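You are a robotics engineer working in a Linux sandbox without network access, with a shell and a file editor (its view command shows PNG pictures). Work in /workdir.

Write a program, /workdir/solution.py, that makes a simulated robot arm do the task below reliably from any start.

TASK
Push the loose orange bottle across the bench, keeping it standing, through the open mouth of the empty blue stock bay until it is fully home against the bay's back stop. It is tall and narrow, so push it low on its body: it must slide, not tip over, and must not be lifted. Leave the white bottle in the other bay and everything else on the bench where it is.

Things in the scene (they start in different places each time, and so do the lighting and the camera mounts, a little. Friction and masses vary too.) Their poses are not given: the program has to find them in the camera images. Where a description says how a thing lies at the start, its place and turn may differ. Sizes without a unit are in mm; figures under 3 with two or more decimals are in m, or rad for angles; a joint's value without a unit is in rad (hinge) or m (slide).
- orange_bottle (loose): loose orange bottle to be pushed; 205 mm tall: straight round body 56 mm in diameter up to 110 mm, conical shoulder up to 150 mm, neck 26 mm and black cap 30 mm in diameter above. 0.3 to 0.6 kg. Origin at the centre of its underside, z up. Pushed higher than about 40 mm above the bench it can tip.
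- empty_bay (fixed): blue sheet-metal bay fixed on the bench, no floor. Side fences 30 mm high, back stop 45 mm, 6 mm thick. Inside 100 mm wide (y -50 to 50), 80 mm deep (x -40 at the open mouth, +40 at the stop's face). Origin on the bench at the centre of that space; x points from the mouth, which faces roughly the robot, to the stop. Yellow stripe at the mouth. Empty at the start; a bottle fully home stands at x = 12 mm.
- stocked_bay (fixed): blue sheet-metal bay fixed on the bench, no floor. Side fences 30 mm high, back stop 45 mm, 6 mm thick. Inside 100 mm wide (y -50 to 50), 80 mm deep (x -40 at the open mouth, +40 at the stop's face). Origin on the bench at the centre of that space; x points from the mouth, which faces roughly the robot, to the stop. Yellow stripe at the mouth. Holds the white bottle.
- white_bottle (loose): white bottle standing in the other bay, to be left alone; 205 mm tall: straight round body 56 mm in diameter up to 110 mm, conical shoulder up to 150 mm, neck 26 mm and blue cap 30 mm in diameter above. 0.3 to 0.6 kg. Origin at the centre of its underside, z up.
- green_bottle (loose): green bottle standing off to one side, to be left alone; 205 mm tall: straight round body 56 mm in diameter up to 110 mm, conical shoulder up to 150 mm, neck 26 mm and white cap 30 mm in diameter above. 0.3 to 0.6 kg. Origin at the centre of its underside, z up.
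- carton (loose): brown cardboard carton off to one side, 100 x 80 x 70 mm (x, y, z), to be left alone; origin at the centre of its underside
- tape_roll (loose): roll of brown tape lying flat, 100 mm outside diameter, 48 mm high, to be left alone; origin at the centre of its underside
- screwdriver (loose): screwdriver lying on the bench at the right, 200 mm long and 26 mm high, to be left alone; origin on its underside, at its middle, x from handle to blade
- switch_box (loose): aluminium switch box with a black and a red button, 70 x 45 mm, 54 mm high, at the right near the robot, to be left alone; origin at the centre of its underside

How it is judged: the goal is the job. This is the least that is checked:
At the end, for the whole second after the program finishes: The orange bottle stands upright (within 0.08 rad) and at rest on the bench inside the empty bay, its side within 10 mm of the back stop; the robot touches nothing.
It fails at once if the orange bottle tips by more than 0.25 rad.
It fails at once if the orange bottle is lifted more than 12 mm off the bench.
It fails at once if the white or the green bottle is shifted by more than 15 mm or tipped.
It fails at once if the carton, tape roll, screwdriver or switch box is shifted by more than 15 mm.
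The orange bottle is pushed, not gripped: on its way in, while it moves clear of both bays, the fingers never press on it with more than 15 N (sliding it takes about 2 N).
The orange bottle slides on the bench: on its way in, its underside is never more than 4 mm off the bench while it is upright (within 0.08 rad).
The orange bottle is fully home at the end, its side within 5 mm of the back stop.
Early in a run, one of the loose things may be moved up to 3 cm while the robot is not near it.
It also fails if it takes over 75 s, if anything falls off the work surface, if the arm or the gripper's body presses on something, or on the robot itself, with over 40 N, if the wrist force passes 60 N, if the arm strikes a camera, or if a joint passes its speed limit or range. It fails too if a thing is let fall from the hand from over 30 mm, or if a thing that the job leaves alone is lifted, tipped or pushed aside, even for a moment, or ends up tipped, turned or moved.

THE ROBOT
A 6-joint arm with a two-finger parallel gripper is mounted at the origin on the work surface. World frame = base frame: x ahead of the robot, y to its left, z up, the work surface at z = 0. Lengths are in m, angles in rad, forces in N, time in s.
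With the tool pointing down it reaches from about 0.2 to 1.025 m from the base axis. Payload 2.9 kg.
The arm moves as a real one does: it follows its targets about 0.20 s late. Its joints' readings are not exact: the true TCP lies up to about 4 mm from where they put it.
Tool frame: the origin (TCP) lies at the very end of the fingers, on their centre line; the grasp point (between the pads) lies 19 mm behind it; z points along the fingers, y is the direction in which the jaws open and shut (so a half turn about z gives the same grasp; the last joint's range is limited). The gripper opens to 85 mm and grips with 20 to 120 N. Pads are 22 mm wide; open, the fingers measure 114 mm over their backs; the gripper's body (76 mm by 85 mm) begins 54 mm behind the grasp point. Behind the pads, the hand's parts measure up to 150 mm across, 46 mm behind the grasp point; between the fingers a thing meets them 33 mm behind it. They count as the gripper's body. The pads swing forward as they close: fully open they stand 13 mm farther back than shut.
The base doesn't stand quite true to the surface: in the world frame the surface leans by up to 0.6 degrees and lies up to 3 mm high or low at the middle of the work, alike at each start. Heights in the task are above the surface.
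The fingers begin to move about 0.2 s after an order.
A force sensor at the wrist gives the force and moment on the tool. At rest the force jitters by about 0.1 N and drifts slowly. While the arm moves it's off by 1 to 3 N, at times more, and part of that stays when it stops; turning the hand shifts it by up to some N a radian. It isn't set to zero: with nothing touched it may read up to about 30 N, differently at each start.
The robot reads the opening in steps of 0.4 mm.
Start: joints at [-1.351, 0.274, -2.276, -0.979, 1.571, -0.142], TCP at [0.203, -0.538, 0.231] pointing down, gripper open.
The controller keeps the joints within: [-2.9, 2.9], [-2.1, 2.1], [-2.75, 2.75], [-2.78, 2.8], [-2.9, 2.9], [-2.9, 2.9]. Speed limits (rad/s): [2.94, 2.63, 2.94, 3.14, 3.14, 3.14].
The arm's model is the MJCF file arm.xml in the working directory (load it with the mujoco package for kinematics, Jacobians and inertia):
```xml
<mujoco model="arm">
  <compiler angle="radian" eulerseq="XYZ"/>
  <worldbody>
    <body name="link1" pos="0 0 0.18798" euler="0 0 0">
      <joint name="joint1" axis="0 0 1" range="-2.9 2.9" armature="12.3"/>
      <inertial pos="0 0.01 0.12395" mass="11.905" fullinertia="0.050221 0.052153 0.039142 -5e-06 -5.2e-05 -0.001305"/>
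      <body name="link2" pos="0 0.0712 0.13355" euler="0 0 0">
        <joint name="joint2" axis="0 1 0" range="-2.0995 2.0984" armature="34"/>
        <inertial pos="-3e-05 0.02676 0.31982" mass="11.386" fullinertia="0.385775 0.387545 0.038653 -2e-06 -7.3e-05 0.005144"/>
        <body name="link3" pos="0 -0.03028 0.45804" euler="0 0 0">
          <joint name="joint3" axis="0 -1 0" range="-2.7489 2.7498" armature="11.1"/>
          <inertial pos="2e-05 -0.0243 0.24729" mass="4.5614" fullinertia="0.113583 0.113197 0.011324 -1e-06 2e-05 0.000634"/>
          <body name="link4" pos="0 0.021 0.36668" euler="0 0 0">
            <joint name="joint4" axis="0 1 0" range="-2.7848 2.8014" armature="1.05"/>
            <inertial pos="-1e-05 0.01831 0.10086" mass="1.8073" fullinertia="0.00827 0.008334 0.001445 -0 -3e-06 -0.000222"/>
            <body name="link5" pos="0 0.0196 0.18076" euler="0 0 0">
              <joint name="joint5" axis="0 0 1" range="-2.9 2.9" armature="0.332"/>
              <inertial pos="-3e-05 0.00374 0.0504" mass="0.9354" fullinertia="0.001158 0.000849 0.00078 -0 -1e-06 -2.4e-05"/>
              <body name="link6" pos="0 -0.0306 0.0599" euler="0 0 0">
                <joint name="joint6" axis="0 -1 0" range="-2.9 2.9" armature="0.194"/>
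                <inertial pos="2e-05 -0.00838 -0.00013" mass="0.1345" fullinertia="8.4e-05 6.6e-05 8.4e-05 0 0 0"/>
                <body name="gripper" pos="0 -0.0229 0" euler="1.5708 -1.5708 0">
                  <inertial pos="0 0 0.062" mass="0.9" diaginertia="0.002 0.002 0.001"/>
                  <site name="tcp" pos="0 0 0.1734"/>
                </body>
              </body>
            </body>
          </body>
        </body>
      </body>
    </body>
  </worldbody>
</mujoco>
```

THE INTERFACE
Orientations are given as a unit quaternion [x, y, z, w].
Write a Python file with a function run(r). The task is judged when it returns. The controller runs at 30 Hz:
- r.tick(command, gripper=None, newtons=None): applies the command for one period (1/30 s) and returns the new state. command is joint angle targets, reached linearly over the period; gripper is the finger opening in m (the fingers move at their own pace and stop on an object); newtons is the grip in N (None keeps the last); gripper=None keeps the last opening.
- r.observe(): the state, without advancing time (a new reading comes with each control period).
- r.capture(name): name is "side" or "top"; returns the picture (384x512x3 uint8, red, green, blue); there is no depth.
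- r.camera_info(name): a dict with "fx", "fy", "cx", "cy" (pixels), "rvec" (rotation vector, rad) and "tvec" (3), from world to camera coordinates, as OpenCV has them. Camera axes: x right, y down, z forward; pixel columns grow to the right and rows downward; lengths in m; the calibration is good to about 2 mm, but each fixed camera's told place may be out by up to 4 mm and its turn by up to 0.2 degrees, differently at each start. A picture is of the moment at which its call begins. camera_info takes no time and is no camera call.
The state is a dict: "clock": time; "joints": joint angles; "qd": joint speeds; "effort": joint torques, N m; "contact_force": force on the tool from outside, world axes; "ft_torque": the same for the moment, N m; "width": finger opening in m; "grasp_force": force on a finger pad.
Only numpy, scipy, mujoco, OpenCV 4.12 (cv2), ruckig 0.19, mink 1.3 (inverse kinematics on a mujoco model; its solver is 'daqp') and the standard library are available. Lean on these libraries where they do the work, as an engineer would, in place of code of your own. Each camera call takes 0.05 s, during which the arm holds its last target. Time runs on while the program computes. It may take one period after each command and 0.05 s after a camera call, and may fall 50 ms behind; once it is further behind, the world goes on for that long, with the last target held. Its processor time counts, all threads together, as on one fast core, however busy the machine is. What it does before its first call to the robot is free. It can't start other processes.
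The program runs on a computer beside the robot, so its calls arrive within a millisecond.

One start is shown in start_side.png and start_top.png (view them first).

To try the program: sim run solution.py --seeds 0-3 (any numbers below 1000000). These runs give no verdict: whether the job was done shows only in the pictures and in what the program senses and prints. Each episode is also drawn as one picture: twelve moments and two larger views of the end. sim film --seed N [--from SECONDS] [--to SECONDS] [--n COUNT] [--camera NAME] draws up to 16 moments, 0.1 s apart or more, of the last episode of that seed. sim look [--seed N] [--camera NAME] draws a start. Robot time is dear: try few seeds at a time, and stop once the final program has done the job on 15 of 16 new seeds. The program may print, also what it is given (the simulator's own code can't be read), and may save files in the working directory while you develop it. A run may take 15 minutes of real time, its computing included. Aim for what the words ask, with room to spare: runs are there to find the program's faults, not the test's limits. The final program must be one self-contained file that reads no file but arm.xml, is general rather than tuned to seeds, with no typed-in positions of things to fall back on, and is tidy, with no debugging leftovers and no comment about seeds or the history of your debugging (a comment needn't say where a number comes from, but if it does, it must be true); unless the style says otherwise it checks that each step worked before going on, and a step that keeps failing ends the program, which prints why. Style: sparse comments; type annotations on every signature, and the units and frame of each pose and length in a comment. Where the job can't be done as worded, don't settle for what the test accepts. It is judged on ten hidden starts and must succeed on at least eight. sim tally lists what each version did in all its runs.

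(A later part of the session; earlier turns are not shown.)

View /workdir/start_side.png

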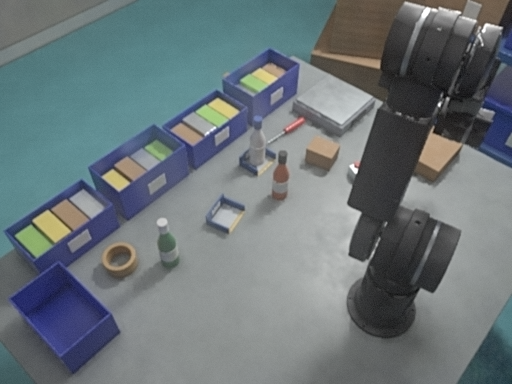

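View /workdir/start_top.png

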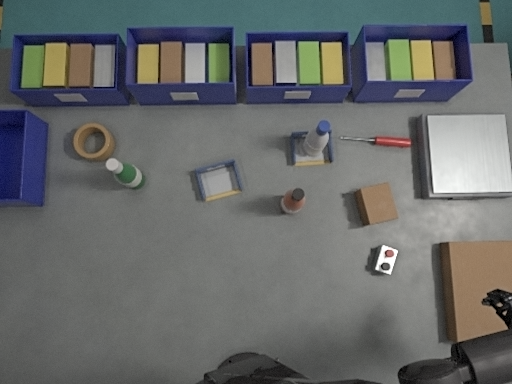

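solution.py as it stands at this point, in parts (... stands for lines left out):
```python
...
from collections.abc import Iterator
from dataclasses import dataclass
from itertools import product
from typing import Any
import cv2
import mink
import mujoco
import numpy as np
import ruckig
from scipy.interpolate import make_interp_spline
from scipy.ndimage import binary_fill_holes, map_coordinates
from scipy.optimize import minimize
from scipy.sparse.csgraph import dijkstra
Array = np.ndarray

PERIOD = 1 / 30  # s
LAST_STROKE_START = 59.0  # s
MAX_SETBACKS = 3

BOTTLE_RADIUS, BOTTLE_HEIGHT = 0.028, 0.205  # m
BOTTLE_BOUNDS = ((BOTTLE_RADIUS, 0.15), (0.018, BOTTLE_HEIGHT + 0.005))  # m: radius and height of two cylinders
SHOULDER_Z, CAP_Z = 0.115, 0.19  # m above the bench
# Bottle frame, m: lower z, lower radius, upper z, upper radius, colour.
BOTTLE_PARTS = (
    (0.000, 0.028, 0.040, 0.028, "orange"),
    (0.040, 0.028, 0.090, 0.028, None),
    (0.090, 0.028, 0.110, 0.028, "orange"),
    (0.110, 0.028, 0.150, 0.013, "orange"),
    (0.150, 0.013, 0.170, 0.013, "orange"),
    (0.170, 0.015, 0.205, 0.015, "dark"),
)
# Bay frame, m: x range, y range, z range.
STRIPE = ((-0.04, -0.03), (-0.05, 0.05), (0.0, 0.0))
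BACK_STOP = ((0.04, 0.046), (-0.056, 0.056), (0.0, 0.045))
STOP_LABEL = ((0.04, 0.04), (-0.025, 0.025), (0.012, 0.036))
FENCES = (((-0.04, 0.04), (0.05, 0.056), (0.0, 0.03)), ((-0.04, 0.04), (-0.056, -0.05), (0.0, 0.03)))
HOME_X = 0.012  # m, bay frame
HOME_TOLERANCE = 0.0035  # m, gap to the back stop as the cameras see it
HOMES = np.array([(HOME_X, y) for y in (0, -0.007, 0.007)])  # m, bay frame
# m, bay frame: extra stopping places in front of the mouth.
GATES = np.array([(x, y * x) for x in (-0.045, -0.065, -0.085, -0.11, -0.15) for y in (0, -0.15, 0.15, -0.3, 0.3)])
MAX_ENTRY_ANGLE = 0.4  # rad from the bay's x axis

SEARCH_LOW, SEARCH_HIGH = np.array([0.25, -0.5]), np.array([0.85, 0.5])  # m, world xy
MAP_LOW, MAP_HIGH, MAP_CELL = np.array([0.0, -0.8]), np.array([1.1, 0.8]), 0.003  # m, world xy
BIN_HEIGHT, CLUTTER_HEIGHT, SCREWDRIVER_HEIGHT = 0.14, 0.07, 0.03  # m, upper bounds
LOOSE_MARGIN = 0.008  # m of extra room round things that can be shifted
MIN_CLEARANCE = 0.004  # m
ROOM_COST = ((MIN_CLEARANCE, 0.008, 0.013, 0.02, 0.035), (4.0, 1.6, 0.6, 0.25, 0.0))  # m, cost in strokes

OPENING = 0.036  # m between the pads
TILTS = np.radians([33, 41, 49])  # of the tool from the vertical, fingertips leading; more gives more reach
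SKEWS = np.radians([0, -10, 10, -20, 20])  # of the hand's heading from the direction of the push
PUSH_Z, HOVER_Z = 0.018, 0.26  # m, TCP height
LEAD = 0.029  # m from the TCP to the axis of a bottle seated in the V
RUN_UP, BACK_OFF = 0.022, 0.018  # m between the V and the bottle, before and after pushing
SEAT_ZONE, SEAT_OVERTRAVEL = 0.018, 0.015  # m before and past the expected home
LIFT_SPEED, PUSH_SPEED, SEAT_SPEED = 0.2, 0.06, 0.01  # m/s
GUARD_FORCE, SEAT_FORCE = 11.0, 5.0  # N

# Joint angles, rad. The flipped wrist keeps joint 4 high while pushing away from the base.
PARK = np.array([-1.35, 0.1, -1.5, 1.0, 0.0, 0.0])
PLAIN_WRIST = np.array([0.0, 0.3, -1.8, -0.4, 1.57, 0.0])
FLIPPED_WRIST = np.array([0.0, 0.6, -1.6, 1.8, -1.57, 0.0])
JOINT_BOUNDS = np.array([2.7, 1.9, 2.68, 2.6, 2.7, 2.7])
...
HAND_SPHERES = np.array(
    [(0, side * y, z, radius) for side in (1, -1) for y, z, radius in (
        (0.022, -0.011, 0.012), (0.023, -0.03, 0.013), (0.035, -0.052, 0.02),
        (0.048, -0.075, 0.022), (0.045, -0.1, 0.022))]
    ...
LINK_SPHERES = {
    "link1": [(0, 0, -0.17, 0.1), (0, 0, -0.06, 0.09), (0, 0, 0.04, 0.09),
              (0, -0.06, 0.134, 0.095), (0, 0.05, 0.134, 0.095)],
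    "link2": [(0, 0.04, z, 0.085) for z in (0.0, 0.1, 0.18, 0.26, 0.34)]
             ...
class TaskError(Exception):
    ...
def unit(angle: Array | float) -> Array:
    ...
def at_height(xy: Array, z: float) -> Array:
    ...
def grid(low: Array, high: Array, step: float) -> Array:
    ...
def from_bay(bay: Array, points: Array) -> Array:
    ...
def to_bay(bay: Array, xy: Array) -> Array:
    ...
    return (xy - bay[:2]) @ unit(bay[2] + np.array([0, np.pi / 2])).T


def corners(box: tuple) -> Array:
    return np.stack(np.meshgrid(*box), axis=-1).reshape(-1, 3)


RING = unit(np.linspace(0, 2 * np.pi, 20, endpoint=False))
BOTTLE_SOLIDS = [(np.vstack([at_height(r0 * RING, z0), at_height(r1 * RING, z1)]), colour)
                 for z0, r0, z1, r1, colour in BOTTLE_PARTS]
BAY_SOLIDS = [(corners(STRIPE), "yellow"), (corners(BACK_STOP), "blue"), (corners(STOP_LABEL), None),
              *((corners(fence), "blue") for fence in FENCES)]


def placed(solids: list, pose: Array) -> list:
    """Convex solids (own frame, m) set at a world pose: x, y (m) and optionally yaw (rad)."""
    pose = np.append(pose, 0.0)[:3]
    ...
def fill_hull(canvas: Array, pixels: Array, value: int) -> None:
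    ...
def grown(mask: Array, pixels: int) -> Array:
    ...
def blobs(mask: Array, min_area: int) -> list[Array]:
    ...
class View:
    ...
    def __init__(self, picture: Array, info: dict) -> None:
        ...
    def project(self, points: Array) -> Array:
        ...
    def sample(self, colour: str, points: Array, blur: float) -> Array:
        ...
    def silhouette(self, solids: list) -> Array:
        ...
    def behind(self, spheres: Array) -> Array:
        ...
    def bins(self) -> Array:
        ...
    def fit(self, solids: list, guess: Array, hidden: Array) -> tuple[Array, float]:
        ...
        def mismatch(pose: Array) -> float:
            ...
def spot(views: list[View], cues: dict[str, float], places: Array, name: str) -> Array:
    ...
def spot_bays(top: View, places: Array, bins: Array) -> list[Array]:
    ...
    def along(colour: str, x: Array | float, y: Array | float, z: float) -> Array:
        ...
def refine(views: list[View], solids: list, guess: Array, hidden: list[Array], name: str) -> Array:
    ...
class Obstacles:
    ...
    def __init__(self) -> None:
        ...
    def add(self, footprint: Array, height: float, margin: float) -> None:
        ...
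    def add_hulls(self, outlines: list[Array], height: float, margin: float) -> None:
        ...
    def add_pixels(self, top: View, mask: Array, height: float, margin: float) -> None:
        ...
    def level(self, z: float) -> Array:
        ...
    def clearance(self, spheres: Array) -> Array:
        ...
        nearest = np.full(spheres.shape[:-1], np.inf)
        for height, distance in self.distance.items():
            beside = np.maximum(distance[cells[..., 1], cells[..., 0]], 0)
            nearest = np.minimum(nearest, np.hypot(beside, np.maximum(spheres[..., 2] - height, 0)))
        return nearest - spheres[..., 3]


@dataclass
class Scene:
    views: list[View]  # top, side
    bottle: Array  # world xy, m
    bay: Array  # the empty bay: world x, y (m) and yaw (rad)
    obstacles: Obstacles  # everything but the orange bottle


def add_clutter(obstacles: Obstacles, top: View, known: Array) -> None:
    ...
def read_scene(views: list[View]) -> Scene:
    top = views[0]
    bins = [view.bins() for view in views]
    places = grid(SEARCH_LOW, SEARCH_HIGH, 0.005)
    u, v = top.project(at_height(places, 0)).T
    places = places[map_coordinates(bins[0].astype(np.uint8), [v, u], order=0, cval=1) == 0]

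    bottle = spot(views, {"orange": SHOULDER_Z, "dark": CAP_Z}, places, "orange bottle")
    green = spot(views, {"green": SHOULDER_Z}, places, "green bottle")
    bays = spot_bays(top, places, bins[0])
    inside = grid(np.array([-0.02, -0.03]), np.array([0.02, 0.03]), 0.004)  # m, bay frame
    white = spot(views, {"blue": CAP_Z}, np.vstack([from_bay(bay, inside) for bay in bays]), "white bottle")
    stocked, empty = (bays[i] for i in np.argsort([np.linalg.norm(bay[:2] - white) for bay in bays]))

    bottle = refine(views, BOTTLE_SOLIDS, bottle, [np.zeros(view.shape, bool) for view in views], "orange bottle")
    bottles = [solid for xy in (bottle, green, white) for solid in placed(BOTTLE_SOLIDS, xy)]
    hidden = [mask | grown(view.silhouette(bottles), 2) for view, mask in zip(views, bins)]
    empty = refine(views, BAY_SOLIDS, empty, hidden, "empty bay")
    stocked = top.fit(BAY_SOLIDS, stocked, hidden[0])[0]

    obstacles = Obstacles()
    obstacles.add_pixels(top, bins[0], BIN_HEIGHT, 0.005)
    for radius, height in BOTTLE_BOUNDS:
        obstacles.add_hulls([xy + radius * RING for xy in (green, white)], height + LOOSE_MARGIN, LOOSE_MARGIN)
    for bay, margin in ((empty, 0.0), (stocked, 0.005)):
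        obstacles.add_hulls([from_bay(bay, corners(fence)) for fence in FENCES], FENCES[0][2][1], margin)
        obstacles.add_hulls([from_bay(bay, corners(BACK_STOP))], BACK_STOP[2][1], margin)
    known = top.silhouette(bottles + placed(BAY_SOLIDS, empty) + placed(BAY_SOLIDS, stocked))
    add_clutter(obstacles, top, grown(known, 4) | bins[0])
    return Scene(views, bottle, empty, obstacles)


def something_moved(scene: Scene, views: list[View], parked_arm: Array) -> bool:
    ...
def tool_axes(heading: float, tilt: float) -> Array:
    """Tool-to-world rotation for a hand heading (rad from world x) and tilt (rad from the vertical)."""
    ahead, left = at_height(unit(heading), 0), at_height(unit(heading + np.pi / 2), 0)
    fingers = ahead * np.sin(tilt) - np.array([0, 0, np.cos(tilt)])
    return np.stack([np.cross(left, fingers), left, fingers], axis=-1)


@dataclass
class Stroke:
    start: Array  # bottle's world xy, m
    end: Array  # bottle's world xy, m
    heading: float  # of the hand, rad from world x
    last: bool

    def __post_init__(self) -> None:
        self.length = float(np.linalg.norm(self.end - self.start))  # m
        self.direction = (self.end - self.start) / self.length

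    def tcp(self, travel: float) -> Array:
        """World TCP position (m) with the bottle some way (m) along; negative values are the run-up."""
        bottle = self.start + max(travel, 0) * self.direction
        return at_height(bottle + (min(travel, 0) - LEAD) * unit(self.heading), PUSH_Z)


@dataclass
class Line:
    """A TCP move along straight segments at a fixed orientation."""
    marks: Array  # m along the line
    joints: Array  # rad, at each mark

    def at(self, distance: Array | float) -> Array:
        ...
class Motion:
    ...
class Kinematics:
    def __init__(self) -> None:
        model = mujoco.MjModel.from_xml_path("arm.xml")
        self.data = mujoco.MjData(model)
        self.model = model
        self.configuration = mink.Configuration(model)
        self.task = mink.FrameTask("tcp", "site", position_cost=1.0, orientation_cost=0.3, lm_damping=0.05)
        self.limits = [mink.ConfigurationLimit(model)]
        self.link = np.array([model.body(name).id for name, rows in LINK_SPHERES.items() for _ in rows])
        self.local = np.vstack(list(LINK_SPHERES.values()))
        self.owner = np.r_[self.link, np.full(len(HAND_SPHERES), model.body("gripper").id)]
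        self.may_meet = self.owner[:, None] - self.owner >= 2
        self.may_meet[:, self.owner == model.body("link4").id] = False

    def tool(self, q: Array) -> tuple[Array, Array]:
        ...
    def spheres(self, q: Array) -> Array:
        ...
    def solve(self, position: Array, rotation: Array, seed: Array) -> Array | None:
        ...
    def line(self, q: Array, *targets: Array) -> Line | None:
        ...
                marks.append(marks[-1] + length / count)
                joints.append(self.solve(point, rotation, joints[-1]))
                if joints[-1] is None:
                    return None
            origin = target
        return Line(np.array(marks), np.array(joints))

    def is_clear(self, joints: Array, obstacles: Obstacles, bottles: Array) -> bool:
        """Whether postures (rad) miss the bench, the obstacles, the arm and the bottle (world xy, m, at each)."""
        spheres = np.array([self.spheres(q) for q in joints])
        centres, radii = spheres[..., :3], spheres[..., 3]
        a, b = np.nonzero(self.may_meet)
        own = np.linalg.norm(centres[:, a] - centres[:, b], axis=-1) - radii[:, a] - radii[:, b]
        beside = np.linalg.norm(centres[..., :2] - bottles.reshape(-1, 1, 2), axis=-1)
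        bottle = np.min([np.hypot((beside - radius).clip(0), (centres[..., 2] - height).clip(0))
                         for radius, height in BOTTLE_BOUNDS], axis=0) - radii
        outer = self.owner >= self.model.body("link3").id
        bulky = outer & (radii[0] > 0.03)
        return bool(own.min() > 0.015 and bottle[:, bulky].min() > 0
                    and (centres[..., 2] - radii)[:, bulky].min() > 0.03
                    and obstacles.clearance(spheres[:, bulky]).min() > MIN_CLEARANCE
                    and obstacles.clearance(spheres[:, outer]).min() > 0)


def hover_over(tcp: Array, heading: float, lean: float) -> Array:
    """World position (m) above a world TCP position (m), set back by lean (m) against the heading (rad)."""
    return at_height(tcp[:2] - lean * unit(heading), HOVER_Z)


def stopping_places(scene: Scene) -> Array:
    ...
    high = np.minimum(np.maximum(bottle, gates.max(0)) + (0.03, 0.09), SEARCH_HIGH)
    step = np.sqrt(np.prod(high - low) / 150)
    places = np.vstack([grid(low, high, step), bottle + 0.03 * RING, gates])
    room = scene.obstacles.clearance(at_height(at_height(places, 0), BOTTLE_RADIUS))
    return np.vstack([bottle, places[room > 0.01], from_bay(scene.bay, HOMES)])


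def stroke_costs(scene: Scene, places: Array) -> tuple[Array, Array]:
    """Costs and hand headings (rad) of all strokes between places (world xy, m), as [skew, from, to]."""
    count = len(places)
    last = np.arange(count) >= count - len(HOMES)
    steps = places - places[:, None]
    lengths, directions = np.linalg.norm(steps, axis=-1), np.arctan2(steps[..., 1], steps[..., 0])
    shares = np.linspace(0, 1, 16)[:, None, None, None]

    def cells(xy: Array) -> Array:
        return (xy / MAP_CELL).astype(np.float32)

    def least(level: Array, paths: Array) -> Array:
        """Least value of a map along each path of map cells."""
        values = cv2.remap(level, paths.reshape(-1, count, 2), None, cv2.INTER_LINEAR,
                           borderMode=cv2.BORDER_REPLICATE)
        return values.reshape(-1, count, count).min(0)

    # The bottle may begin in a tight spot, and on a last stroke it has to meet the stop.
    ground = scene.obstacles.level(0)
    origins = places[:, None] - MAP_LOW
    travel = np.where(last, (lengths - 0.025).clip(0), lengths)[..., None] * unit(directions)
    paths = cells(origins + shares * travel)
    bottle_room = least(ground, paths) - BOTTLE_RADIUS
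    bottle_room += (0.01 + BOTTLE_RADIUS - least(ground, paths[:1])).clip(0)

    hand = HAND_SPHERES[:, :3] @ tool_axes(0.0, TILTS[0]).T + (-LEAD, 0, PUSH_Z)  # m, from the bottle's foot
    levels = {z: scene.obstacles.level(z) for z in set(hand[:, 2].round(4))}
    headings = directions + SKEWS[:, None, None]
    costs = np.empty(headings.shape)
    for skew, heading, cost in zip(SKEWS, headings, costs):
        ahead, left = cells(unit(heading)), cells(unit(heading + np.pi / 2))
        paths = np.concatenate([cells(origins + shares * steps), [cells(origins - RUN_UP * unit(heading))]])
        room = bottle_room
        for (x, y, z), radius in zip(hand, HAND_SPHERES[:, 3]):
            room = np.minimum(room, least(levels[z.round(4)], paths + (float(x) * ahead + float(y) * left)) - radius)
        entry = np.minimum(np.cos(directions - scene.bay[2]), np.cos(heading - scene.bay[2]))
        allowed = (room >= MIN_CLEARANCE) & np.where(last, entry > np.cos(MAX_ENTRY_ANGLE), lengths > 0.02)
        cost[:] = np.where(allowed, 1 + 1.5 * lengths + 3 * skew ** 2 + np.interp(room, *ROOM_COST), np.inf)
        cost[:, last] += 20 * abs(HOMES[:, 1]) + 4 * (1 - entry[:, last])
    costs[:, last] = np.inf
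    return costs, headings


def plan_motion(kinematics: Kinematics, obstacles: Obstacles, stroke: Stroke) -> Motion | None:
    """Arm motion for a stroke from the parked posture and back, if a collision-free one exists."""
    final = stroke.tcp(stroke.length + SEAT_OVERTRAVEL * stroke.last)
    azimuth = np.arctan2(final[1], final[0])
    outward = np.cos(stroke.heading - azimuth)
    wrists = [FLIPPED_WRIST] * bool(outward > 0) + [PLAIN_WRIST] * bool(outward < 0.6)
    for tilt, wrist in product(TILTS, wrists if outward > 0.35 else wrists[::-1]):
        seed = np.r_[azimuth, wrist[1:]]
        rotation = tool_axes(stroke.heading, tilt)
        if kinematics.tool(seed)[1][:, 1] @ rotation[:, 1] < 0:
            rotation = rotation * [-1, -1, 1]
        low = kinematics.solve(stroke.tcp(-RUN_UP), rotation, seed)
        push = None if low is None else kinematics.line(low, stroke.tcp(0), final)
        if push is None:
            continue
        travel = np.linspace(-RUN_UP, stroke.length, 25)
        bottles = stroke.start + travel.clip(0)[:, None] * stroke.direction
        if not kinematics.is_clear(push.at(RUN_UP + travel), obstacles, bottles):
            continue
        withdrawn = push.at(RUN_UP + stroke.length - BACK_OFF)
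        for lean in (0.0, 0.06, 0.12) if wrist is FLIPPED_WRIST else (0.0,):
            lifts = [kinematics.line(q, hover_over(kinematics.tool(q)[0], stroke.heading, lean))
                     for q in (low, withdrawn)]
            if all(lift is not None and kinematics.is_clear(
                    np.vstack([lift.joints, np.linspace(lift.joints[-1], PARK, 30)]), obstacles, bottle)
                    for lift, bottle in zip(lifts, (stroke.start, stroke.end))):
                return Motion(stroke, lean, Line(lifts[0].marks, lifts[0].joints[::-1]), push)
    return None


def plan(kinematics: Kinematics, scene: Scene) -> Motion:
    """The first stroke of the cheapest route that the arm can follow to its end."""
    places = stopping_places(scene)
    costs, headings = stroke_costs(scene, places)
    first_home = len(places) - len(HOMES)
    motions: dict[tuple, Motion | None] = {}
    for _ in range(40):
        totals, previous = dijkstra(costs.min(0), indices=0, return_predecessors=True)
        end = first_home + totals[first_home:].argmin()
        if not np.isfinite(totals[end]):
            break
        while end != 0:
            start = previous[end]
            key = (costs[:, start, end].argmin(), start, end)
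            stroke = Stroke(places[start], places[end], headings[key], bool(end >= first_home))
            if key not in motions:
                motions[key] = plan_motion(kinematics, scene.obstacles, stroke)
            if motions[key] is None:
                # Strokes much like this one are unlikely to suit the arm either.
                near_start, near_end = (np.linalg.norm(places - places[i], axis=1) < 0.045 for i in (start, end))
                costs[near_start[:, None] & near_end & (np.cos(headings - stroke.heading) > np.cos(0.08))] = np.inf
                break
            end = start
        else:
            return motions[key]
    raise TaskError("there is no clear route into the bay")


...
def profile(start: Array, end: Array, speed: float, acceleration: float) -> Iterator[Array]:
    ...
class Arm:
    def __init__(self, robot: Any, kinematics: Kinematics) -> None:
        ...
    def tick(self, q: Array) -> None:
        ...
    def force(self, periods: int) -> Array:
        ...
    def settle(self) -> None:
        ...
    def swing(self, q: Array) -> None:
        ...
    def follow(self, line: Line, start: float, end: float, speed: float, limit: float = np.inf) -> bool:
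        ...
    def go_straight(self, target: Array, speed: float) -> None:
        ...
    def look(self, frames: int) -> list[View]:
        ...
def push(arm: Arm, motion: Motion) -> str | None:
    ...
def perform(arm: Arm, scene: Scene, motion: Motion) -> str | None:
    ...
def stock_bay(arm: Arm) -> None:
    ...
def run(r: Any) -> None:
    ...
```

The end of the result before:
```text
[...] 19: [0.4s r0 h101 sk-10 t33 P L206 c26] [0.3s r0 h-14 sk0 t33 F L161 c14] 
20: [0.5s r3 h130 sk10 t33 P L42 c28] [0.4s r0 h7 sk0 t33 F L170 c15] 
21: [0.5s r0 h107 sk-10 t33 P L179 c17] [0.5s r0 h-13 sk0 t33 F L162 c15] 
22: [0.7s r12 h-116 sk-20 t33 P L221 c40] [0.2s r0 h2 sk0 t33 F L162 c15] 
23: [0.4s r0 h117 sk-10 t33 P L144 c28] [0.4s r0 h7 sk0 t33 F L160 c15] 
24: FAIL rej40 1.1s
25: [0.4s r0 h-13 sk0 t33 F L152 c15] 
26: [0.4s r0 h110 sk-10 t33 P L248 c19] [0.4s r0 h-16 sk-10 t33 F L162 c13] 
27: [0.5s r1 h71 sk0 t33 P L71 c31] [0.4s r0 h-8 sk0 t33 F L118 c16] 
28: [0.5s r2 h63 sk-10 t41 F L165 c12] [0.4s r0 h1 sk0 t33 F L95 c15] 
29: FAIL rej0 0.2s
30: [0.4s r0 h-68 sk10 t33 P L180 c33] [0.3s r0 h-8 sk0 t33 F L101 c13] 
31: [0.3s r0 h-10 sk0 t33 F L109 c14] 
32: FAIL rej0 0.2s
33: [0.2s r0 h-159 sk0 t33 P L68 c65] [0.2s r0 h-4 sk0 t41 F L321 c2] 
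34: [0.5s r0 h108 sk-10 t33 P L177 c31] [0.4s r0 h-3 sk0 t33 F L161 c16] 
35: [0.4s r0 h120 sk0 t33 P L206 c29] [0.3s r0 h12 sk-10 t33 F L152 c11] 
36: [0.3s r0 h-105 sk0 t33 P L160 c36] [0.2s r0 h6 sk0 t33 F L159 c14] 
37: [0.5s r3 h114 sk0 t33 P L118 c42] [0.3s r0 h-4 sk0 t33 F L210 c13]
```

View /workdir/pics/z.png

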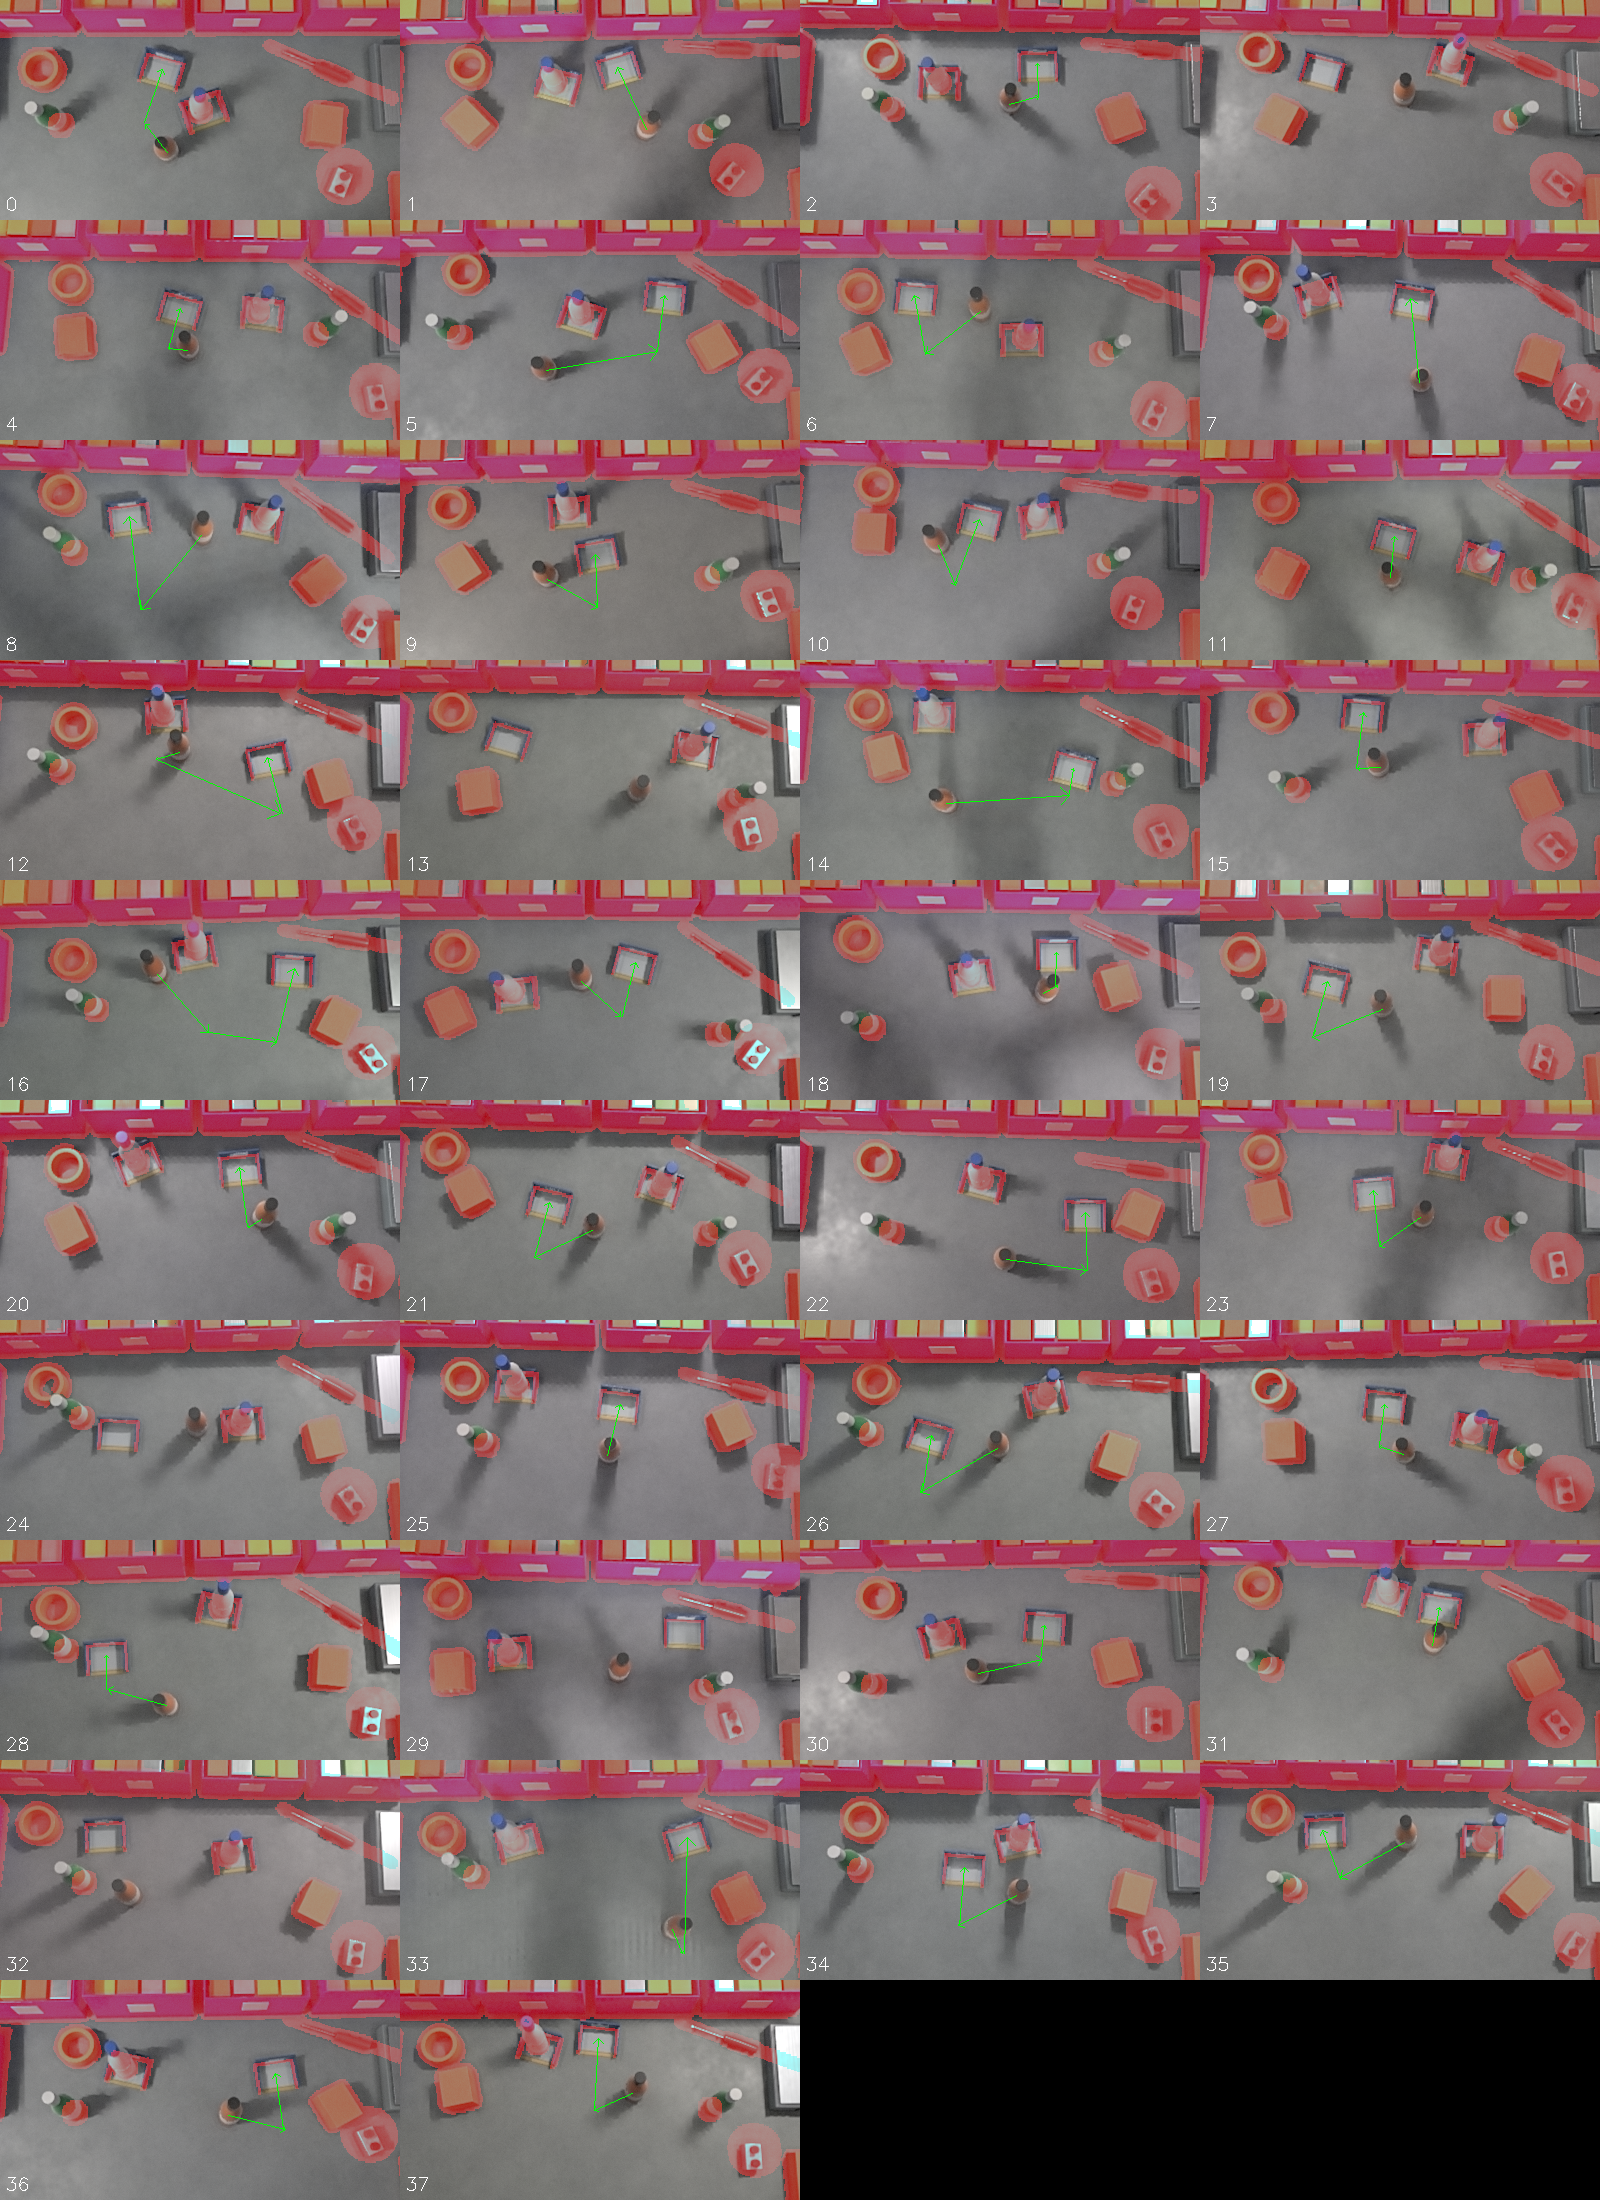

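```bash
cd /workdir; cat > hook.py <<'E'


# dev logging
import pickle as _pk, time as _tm
_follow,_perform,_read,_moved,_run=Arm.follow,perform,read_scene,something_moved,run
_L={'views':[],'f':[]};_G={}
def _f(self,line,start,end,speed,limit=np.inf):
    n=len(self.forces);rest=self.force(4);t=self.state['clock']
    ok=_follow(self,line,start,end,speed,limit)
    F=np.array(self.forces[n:])-rest;p,R=self.kinematics.tool(self.state['joints']);_L['f'].append((speed,F))
    if np.isfinite(limit):
        m=_G['m'];seat=p[:2]+LEAD*unit(m.stroke.heading);_G['seat']=seat
        print(f"  t{t:.1f} v{speed} ok={ok} peak {np.linalg.norm(F,axis=1).max():.1f} med {np.median(F,0).round(1)} w {self.state['width']*1e3:.1f} g {self.state['grasp_force']:.1f} past-end {(seat-m.stroke.end)@m.stroke.direction*1e3:.1f}")
    return ok
Arm.follow=_f
def perform(arm,scene,m):
    s=m.stroke;_G['m']=m
    print(f"t{arm.robot.observe()['clock']:.1f} stroke {s.start.round(3)}->{s.end.round(3)} h{np.degrees(s.heading):.0f} dir{np.degrees(np.arctan2(*s.direction[::-1])):.0f} tilt{np.degrees(np.arccos(-arm.kinematics.tool(m.push.joints[0])[1][2,2])):.0f} last={s.last} q{m.push.joints[0].round(2)}")
    return _perform(arm,scene,m)
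def read_scene(v):
    sc=_read(v);print(" scene bottle",sc.bottle.round(4),"bay",sc.bay.round(4),"rel",(to_bay(sc.bay,sc.bottle)*1e3).round(1),"seen-seat",((sc.bottle-_G['seat'])*1e3).round(1) if 'seat' in _G else '');return sc
class _R:
    def __init__(s,r):s.r=r
    def __getattr__(s,n):return getattr(s.r,n)
    def capture(s,n):
        im=s.r.capture(n);_L['views'].append((n,im,s.r.camera_info(n),s.r.observe()));return im
def run(r):
    try:_run(_R(r))
    finally:_pk.dump(_L,open(f"data/r{_tm.time():.6f}.pkl","wb"))
E
cat solution.py hook.py > dev.py; sim run dev.py --seeds 0-2
```

```text
seed 0: ran (39.15 s, 1.78 s of it while the program computed)
  peaks (forces smoothed over 0.04 s; joint_speed as a share of its limit): {'wrist_N': 12.79, 'joint_speed': 0.51}
  printed:
     scene bottle [0.4492 0.0667] bay [ 0.6704  0.0868 -0.2882] rel [-206.3  -82.2] seen-seat 
    t3.1 stroke [0.449 0.067]->[0.527 0.129] h39 dir39 tilt41 last=False q[-0.47  0.91 -1.8   1.67 -2.21 -1.04]
     scene bottle [0.4516 0.0497] bay [ 0.6703  0.0871 -0.287 ] rel [-199.2  -97.8] seen-seat 
    Planning again: something moved on the bench.
    t8.9 stroke [0.452 0.05 ]->[0.526 0.13 ] h37 dir47 tilt33 last=False q[-0.43  0.91 -1.74  1.77 -2.07 -1.  ]
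      t11.4 v0.2 ok=True peak 1.5 med [0.3 0.1 0.1] w 36.1 g 0.0 past-end -131.6
      t13.5 v0.06 ok=True peak 2.1 med [ 0.  -1.  -0.8] w 36.1 g 0.4 past-end -0.5
     scene bottle [0.5258 0.1303] bay [ 0.6704  0.0872 -0.2741] rel [-150.8    2.3] seen-seat [-0.2  1. ]
    t22.3 stroke [0.526 0.13 ]->[0.682 0.084] h-17 dir-17 tilt33 last=True q[ 0.26  0.91 -1.51  1.78 -1.28  0.47]
      t24.5 v0.2 ok=True peak 1.4 med [ 0.   0.1 -0.1] w 36.1 g 0.0 past-end -184.5
      t26.6 v0.06 ok=True peak 2.6 med [-0.8  0.4  0.2] w 36.1 g 0.6 past-end -18.4
      t30.1 v0.01 ok=False peak 7.2 med [-0.3 -0.4  0.2] w 36.1 g 3.0 past-end 3.0
     scene bottle [0.6828 0.0849] bay [ 0.67    0.0878 -0.3001] rel [13.1  1. ] seen-seat [-2.1  1.5]
    The bottle is home: the cameras put it -1.1 mm from the back stop.
seed 1: ran (27.53 s, 1.93 s of it while the program computed)
  peaks (forces smoothed over 0.04 s; joint_speed as a share of its limit): {'wrist_N': 14.08, 'joint_speed': 0.48}
  printed:
     scene bottle [ 0.5071 -0.1402] bay [ 0.6794 -0.0661  0.2662] rel [-185.7  -26.1] seen-seat 
    t3.3 stroke [ 0.507 -0.14 ]->[ 0.691 -0.063] h13 dir23 tilt49 last=True q[-0.82  0.9  -1.71  1.57 -2.28 -0.84]
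     scene bottle [ 0.5305 -0.1497] bay [ 0.6797 -0.0664  0.2697] rel [-166.   -40.5] seen-seat 
    Planning again: something moved on the bench.
    t9.6 stroke [ 0.53 -0.15]->[ 0.691 -0.063] h8 dir28 tilt41 last=True q[-0.71  0.91 -1.6   1.69 -2.09 -0.71]
      t12.0 v0.2 ok=True peak 1.7 med [-0.3  0.2  0.1] w 36.1 g 0.0 past-end -203.1
      t14.2 v0.06 ok=True peak 3.7 med [-1.  -0.6 -0.7] w 36.1 g 0.6 past-end -18.5
      t17.9 v0.01 ok=False peak 8.1 med [-0.7 -0.5  0.9] w 36.1 g 3.7 past-end 6.1
     scene bottle [ 0.6908 -0.0589] bay [ 0.6789 -0.0661  0.2657] rel [13.4  3.7] seen-seat [-5.9  1.6]
    The bottle is home: the cameras put it -1.4 mm from the back stop.
seed 2: ran (4.28 s, 0.44 s of it while the program computed)
  peaks (forces smoothed over 0.04 s; joint_speed as a share of its limit): {'wrist_N': 0.57, 'joint_speed': 0.48}
  printed:
     scene bottle [ 0.607  -0.0263] bay [ 0.6695  0.2065 -0.2458] rel [  -4. -241.] seen-seat 
    Stopped: there is no clear route into the bay.
seed 0 drawn, picture: /workdir/pics/film_50_0.png
seed 1 drawn, picture: /workdir/pics/film_50_1.png
seed 2 drawn, picture: /workdir/pics/film_50_2.png
3 run
```

View /workdir/pics/film_50_0.png

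```bash
cd /workdir; python - <<'E'
import pickle,glob,numpy as np
for f in sorted(glob.glob('data/r*.pkl')):
    L=pickle.load(open(f,'rb'))
    for k,(v,F) in enumerate(L['f']):
        if v==.01: print(np.linalg.norm(F,axis=1).round(1)[-20:], np.linalg.norm(L['f'][k+1][1],axis=1).round(1))
E
sim film --seed 1 --from 16 --to 21 --n 6
```

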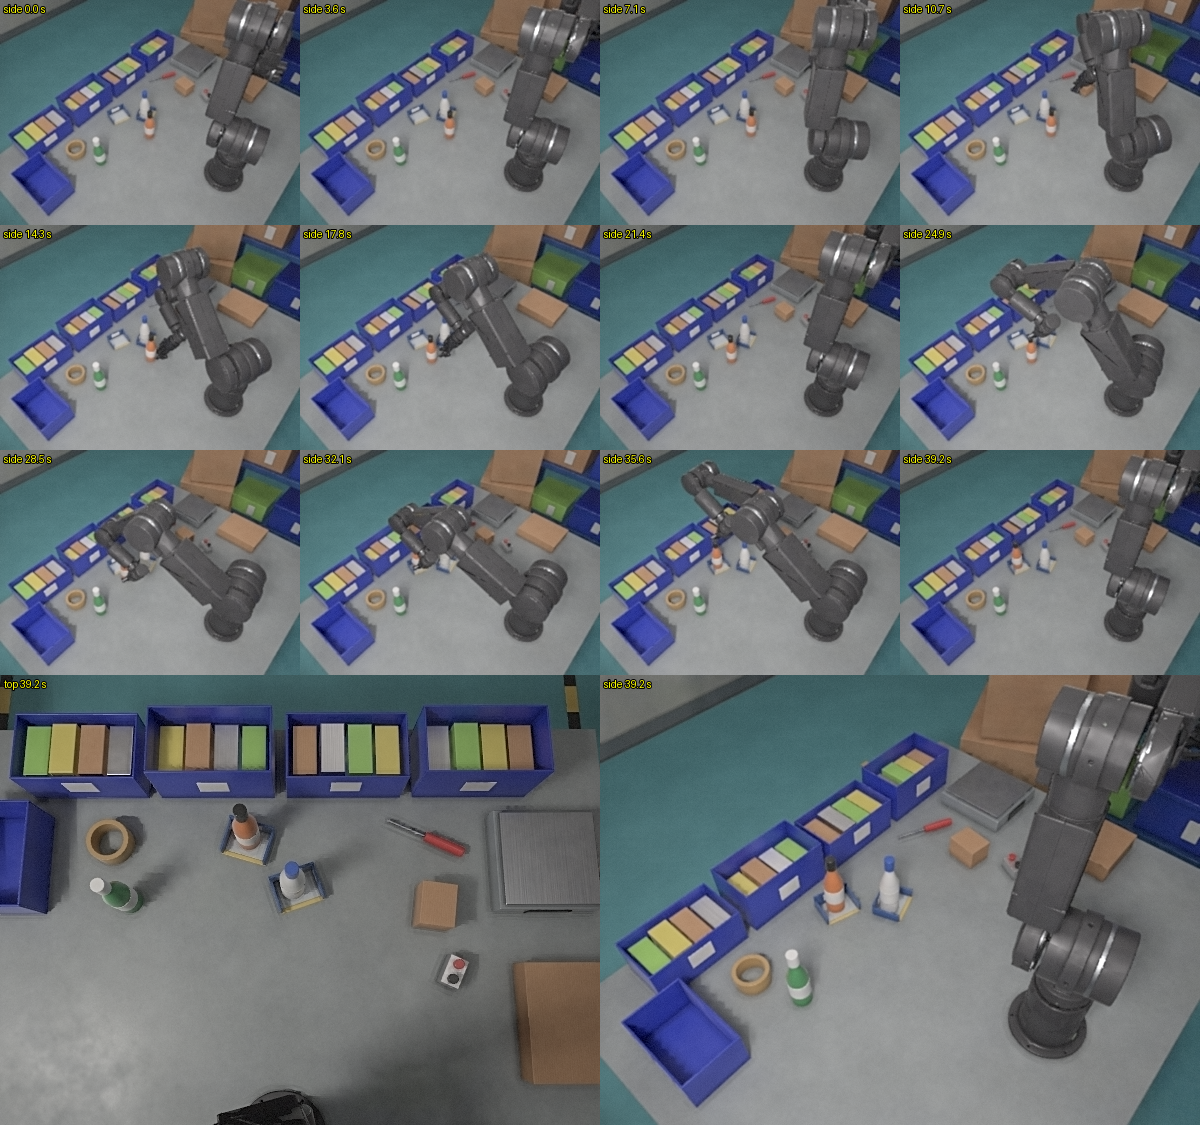

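```text
[1.5 1.5 1.3 1.7 1.3 1.5 1.4 1.6 1.5 1.3 1.2 1.2 1.4 1.2 0.7 1.  1.2 3.8
 6.  8.1] [5.6 7.6 8.9 8.8 8.9 8.9 8.8 8.8 7.  3.2 5.9 6.5 6.2 5.8 6.  5.8 6.2 5.8
 5.3 5.6 5.8 5.5 5.5 5.4 5.6]
[0.3 0.5 0.4 0.5 0.7 0.8 0.4 0.6 0.6 0.4 0.5 0.7 0.6 0.5 0.5 0.7 0.7 2.6
 5.3 7.2] [5.3 7.2 8.5 7.3 7.3 7.3 7.3 4.8 4.5 5.4 5.6 5.7 6.  6.2 5.7 5.8 5.2 5.1
 5.1 5.2 5.3 5.8 5.6 5.7 5.7]
picture: /workdir/pics/part_0_1.png
```

```bash
cd /workdir; python - <<'E'
s=open('solution.py').read()
def rep(a,b):
    global s
    assert s.count(a)==1,(a,s.count(a)); s=s.replace(a,b)
rep('[0, -10, 10, -20, 20]','[0, -10, 10, -20, 20, -30, 30]')
rep('for y in (0, -0.007, 0.007)]','for y in (0, -0.007, 0.007, -0.013, 0.013)]')
rep('GATES = np.array([(x, y * x) for x in (-0.045, -0.065, -0.085, -0.11, -0.15) for y in (0, -0.15, 0.15, -0.3, 0.3)])',
'''GATES = np.array([(x, y) for x in (-0.025, -0.04, -0.055, -0.07, -0.09, -0.11, -0.15)
                  for y in (0, -0.012, 0.012, -0.026, 0.026)])''')
rep('MAX_ENTRY_ANGLE = 0.4  # rad from the bay\'s x axis','MAX_ENTRY_ANGLE = 0.75  # rad from the bay\'s x axis')
rep('SEAT_ZONE, SEAT_OVERTRAVEL','CENTRING = 0.008  # m pushed along the hand\'s heading first, to settle the bottle in the V\nSEAT_ZONE, SEAT_OVERTRAVEL') if False else None
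rep('SEAT_ZONE, SEAT_OVERTRAVEL = ','CENTRING = 0.007  # m pushed along the hand\'s heading first, to settle the bottle in the V\nSEAT_ZONE, SEAT_OVERTRAVEL = ')
rep('MIN_CLEARANCE = 0.004  # m','MIN_CLEARANCE, ARM_CLEARANCE = 0.004, 0.012  # m, for the hand and for the links')
# bottle models
a=s.index('# Bottle frame, m');b=s.index('# Bay frame, m: x range')
s=s[:a]+'''# Bottle frame, m: lower z, lower radius, upper z, upper radius, part.
BOTTLE_PARTS = (
    (0.000, 0.028, 0.040, 0.028, "body"),
    (0.040, 0.028, 0.090, 0.028, "label"),
    (0.090, 0.028, 0.110, 0.028, "body"),
    (0.110, 0.028, 0.150, 0.013, "body"),
    (0.150, 0.013, 0.170, 0.013, "body"),
    (0.170, 0.015, 0.205, 0.015, "cap"),
)
'''+s[b:]
a=s.index('RING = unit');b=s.index('BAY_SOLIDS = [')
s=s[:a]+'''def bottle_solids(**colours: str) -> list:
    """Convex solids (bottle frame, m) of a bottle, with the colours of the named parts."""
    return [(np.vstack([at_height(r0 * RING, z0), at_height(r1 * RING, z1)]), colours.get(part))
            for z0, r0, z1, r1, part in BOTTLE_PARTS]


RING = unit(np.linspace(0, 2 * np.pi, 20, endpoint=False))
ORANGE_SOLIDS, GREEN_SOLIDS = bottle_solids(body="orange", cap="dark"), bottle_solids(body="green")
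'''+s[b:]
rep('''    bottle = refine(views, BOTTLE_SOLIDS, bottle, [np.zeros(view.shape, bool) for view in views], "orange bottle")
    bottles = [solid for xy in (bottle, green, white) for solid in placed(BOTTLE_SOLIDS, xy)]''','''    bottle = refine(views, ORANGE_SOLIDS, bottle, bins, "orange bottle")
    green = refine(views, GREEN_SOLIDS, green, bins, "green bottle")
    bottles = [solid for xy in (bottle, green, white) for solid in placed(bottle_solids(), xy)]''')
rep('0.115, 0.19  #','0.12, 0.19  #')
a=s.index('    last: bool\n');b=s.index('@dataclass\nclass Line')
s=s[:a]+'''    last: bool
    room: float  # m round the hand and the bottle

    def __post_init__(self) -> None:
        self.bend = self.start + CENTRING * unit(self.heading)  # world xy, m
        remainder = float(np.linalg.norm(self.end - self.bend))
        self.direction = (self.end - self.bend) / remainder
        self.length = CENTRING + remainder  # m

    def bottle(self, travel: float) -> Array:
        """World xy (m) of the V's seat some way (m) along; negative values are the run-up."""
        return self.bend + (travel - CENTRING) * (self.direction if travel > CENTRING else unit(self.heading))

    def tcp(self, travel: float) -> Array:
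        """World TCP position (m) some way (m) along."""
        return at_height(self.bottle(travel) - LEAD * unit(self.heading), PUSH_Z)


'''+s[b:]
a=s.index('    def is_clear');b=s.index('def hover_over')
s=s[:a]+'''    def is_clear(self, joints: Array, obstacles: Obstacles, bottles: Array, hand_room: float) -> bool:
        """Whether postures (rad) miss the bench, the arm itself, the bottle (world xy, m) and the obstacles.

        The hand must stay hand_room (m) from the obstacles.
        """
        spheres = np.array([self.spheres(q) for q in joints])
        centres, radii = spheres[..., :3], spheres[..., 3]
        a, b = np.nonzero(self.may_meet)
        own = np.linalg.norm(centres[:, a] - centres[:, b], axis=-1) - radii[:, a] - radii[:, b]
        beside = np.linalg.norm(centres[..., :2] - bottles.reshape(-1, 1, 2), axis=-1)
        bottle = np.min([np.hypot((beside - radius).clip(0), (centres[..., 2] - height).clip(0))
                         for radius, height in BOTTLE_BOUNDS], axis=0) - radii
        room = obstacles.clearance(spheres)
        links = np.min([room, bottle, centres[..., 2] - radii - 0.02], axis=0)[:, self.outer_links]
        return bool(own.min() > ARM_CLEARANCE and links.min() > ARM_CLEARANCE
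                    and room[:, self.hand].min() > hand_room and bottle[:, self.hand & (radii[0] > 0.03)].min() > 0)


'''+s[b:]
rep('''        self.may_meet = self.owner[:, None]''','''        self.hand = self.owner == model.body("gripper").id
        self.outer_links = (self.owner >= model.body("link3").id) & ~self.hand
        self.may_meet = self.owner[:, None]''')
a=s.index('def stroke_costs');b=s.index('def plan_motion')
s=s[:a]+'''def stroke_room(obstacles: Obstacles, places: Array, headings: Array, last: Array) -> Array:
    """Least clearance (m) of the bottle and hand on strokes between places (world xy, m), as [skew, from, to]."""
    count = len(places)
    shares = np.linspace(0, 1, 16, dtype=np.float32)[:, None, None, None]
    hand = HAND_SPHERES[:, :3] @ tool_axes(0.0, TILTS[0]).T + (-LEAD, 0, PUSH_Z)  # m, from the bottle's foot
    hand = hand.round(4).tolist()
    levels = {z: obstacles.level(z) for z in {0.0} | {z for _, _, z in hand}}

    def least(z: float, paths: Array) -> Array:
        """Least distance (m) to an obstacle at height z (m) along each path of map cells."""
        values = cv2.remap(levels[z], paths.reshape(-1, count, 2), None, cv2.INTER_LINEAR,
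                           borderMode=cv2.BORDER_REPLICATE)
        return values.reshape(-1, count, count).min(0)

    cells = ((places - MAP_LOW) / MAP_CELL).astype(np.float32)
    rooms = []
    for heading in headings:
        ahead, left = ((unit(heading + turn) / MAP_CELL).astype(np.float32) for turn in (0, np.pi / 2))
        bends = cells[:, None] + CENTRING * ahead
        steps = cells - bends
        # On a last stroke the bottle has to meet the stop, so the end of its way isn't checked.
        checked = 1 - last[:, None] * 0.022 / (MAP_CELL * np.linalg.norm(steps, axis=-1, keepdims=True) + 1e-6)
        room = least(0.0, bends + shares * steps * checked.astype(np.float32)) - BOTTLE_RADIUS
        paths = np.concatenate([bends + shares * steps, [cells[:, None] - RUN_UP * ahead]])
        for (x, y, z), radius in zip(hand, HAND_SPHERES[:, 3]):
            room = np.minimum(room, least(z, paths + (x * ahead + y * left)) - radius)
        rooms.append(room)
    return np.array(rooms)


def stroke_table(scene: Scene, places: Array) -> tuple[Array, Array, Array]:
    """Cost, hand heading (rad) and clearance (m) of all strokes between places (world xy, m), as [skew, from, to]."""
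    last = np.arange(len(places)) >= len(places) - len(HOMES)
    steps = places - places[:, None]
    lengths, directions = np.linalg.norm(steps, axis=-1), np.arctan2(steps[..., 1], steps[..., 0])
    headings = directions + SKEWS[:, None, None]
    room = stroke_room(scene.obstacles, places, headings, last)
    entry = np.minimum(np.cos(directions - scene.bay[2]), np.cos(headings - scene.bay[2]))
    costs = 1 + 1.5 * lengths + 4 * SKEWS[:, None, None] ** 2 + np.interp(room, *ROOM_COST)
    costs[..., last] += 20 * abs(HOMES[:, 1]) + 3 * (1 - entry[..., last])
    allowed = (room >= MIN_CLEARANCE) & np.where(last, entry > np.cos(MAX_ENTRY_ANGLE), lengths > 0.02)
    return np.where(allowed & ~last[:, None], costs, np.inf), headings, room


'''+s[b:]
rep('stroke.tcp(0), final)','stroke.tcp(CENTRING), final)')
rep('''        bottles = stroke.start + travel.clip(0)[:, None] * stroke.direction
        if not kinematics.is_clear(push.at(RUN_UP + travel), obstacles, bottles):''','''        bottles = np.array([stroke.bottle(distance) for distance in travel.clip(0)])
        if not kinematics.is_clear(push.at(RUN_UP + travel), obstacles, bottles, room):''')
rep('PARK, 30)]), obstacles, bottle)','PARK, 30)]), obstacles, bottle, room)')
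rep('''    outward = np.cos(stroke''','''    room = min(stroke.room, ARM_CLEARANCE) - MAP_CELL
    outward = np.cos(stroke''')
rep('costs, headings = stroke_costs(scene, places)','costs, headings, rooms = stroke_table(scene, places)')
rep('bool(end >= first_home))','bool(end >= first_home), rooms[key])')
rep('range(40)','range(80)')
open('solution.py','w').write(s)
E
python tplan.py
```

```text
0: [0.4s r2 h14 sk-11 t33 F L127 c36] [0.3s r0 h-18 sk0 t33 F L117 c14] 
1: [0.6s r8 h148 sk-0 t33 P L54 c40] [0.4s r0 h13 sk0 t41 F L230 c12] 
2: [0.5s r0 h-68 sk11 t33 P L83 c32] [0.4s r0 h2 sk0 t33 F L103 c16] 
3: FAIL rej0 0.3s
4: [0.5s r3 h36 sk-11 t41 F L61 c12] [0.4s r0 h-16 sk0 t33 F L82 c15] 
5: [0.4s r4 h-96 sk-10 t33 P L300 c25] [0.3s r0 h-10 sk0 t33 F L193 c13] 
6: [0.3s r0 h129 sk0 t33 P L207 c14] [0.3s r0 h8 sk0 t33 F L174 c10] 
7: [0.5s r0 h-2 sk-10 t33 F L237 c10] 
8: [0.4s r0 h142 sk10 t33 P L225 c17] [0.4s r0 h10 sk0 t33 F L201 c16] 
9: [0.5s r2 h-112 sk10 t33 P L177 c23] [0.4s r0 h6 sk0 t33 F L163 c13] 
10: [0.4s r0 h-154 sk0 t33 P L173 c19] [0.4s r0 h-10 sk0 t33 F L233 c15] 
11: [0.4s r0 h-15 sk-11 t33 F L119 c12] 
12: [0.4s r0 h99 sk-11 t33 P L76 c21] [0.5s r0 h-102 sk10 t33 P L382 c26] [0.3s r0 h15 sk0 t41 F L163 c13] 
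13: FAIL rej0 0.2s
14: [0.6s r6 h-98 sk-10 t33 P L329 c12] [0.4s r0 h-15 sk0 t33 F L98 c15] 
15: [0.6s r2 h94 sk0 t33 P L64 c52] [0.5s r0 h-5 sk0 t33 F L163 c15] 
16: [0.4s r2 h-131 sk10 t33 P L218 c17] [0.4s r0 h-81 sk0 t41 P L205 c70] [0.2s r0 h-20 sk0 t33 F L155 c13] 
17: [0.6s r0 h-140 sk0 t33 P L155 c33] [0.5s r0 h-15 sk0 t33 F L181 c16] 
18: [0.4s r1 h-48 sk-0 t33 F L55 c27] [0.3s r0 h-4 sk0 t33 F L82 c13] 
19: [0.5s r0 h104 sk-10 t33 P L211 c31] [0.4s r0 h-13 sk0 t33 F L174 c15] 
20: [0.6s r3 h134 sk0 t33 P L58 c30] [0.5s r0 h4 sk0 t33 F L189 c16] 
21: [0.5s r0 h104 sk-10 t33 P L169 c18] [0.4s r0 h-11 sk0 t33 F L150 c15] 
22: [0.8s r9 h-117 sk-10 t41 P L201 c50] [0.3s r0 h-8 sk0 t33 F L198 c14] 
23: [0.5s r0 h114 sk-11 t33 P L140 c32] [0.4s r0 h7 sk0 t33 F L152 c15] 
24: [1.8s r64 h187 sk11 t33 P L130 c26] [0.8s r11 h100 sk10 t41 P L200 c18] [0.5s r0 h2 sk-11 t33 F L128 c13] 
25: [0.5s r0 h-13 sk0 t33 F L152 c15] 
26: [0.6s r0 h109 sk-10 t33 P L255 c18] [0.5s r0 h-8 sk0 t33 F L162 c14] 
27: [0.5s r1 h71 sk0 t33 P L71 c31] [0.4s r0 h-8 sk0 t33 F L118 c16] 
28: [0.8s r6 h111 sk0 t49 P L162 c66] [0.4s r0 h2 sk0 t33 F L201 c16] 
29: [0.3s r0 h-107 sk0 t33 P L146 c53] [0.2s r0 h-31 sk-10 t33 F L184 c4] 
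30: [0.4s r0 h-70 sk10 t33 P L179 c30] [0.4s r0 h-8 sk0 t33 F L106 c13] 
31: [0.5s r0 h-10 sk0 t33 F L109 c14] 
32: [0.4s r0 h126 sk0 t33 P L30 c47] [0.3s r0 h5 sk0 t33 F L27 c54] [0.3s r0 h40 sk21 t33 F L182 c4] 
33: [0.2s r1 h-3 sk10 t33 F L264 c5] 
34: [0.7s r1 h96 sk-10 t33 P L160 c18] [0.5s r0 h-3 sk0 t33 F L121 c16] 
35: [0.6s r0 h124 sk0 t33 P L227 c35] [0.3s r0 h16 sk0 t33 F L171 c11] 
36: [0.3s r0 h-107 sk0 t33 P L149 c37] [0.3s r0 h-1 sk0 t33 F L161 c16] 
37: [0.6s r1 h112 sk0 t33 P L119 c41] [0.4s r0 h-4 sk0 t33 F L208 c13]
```

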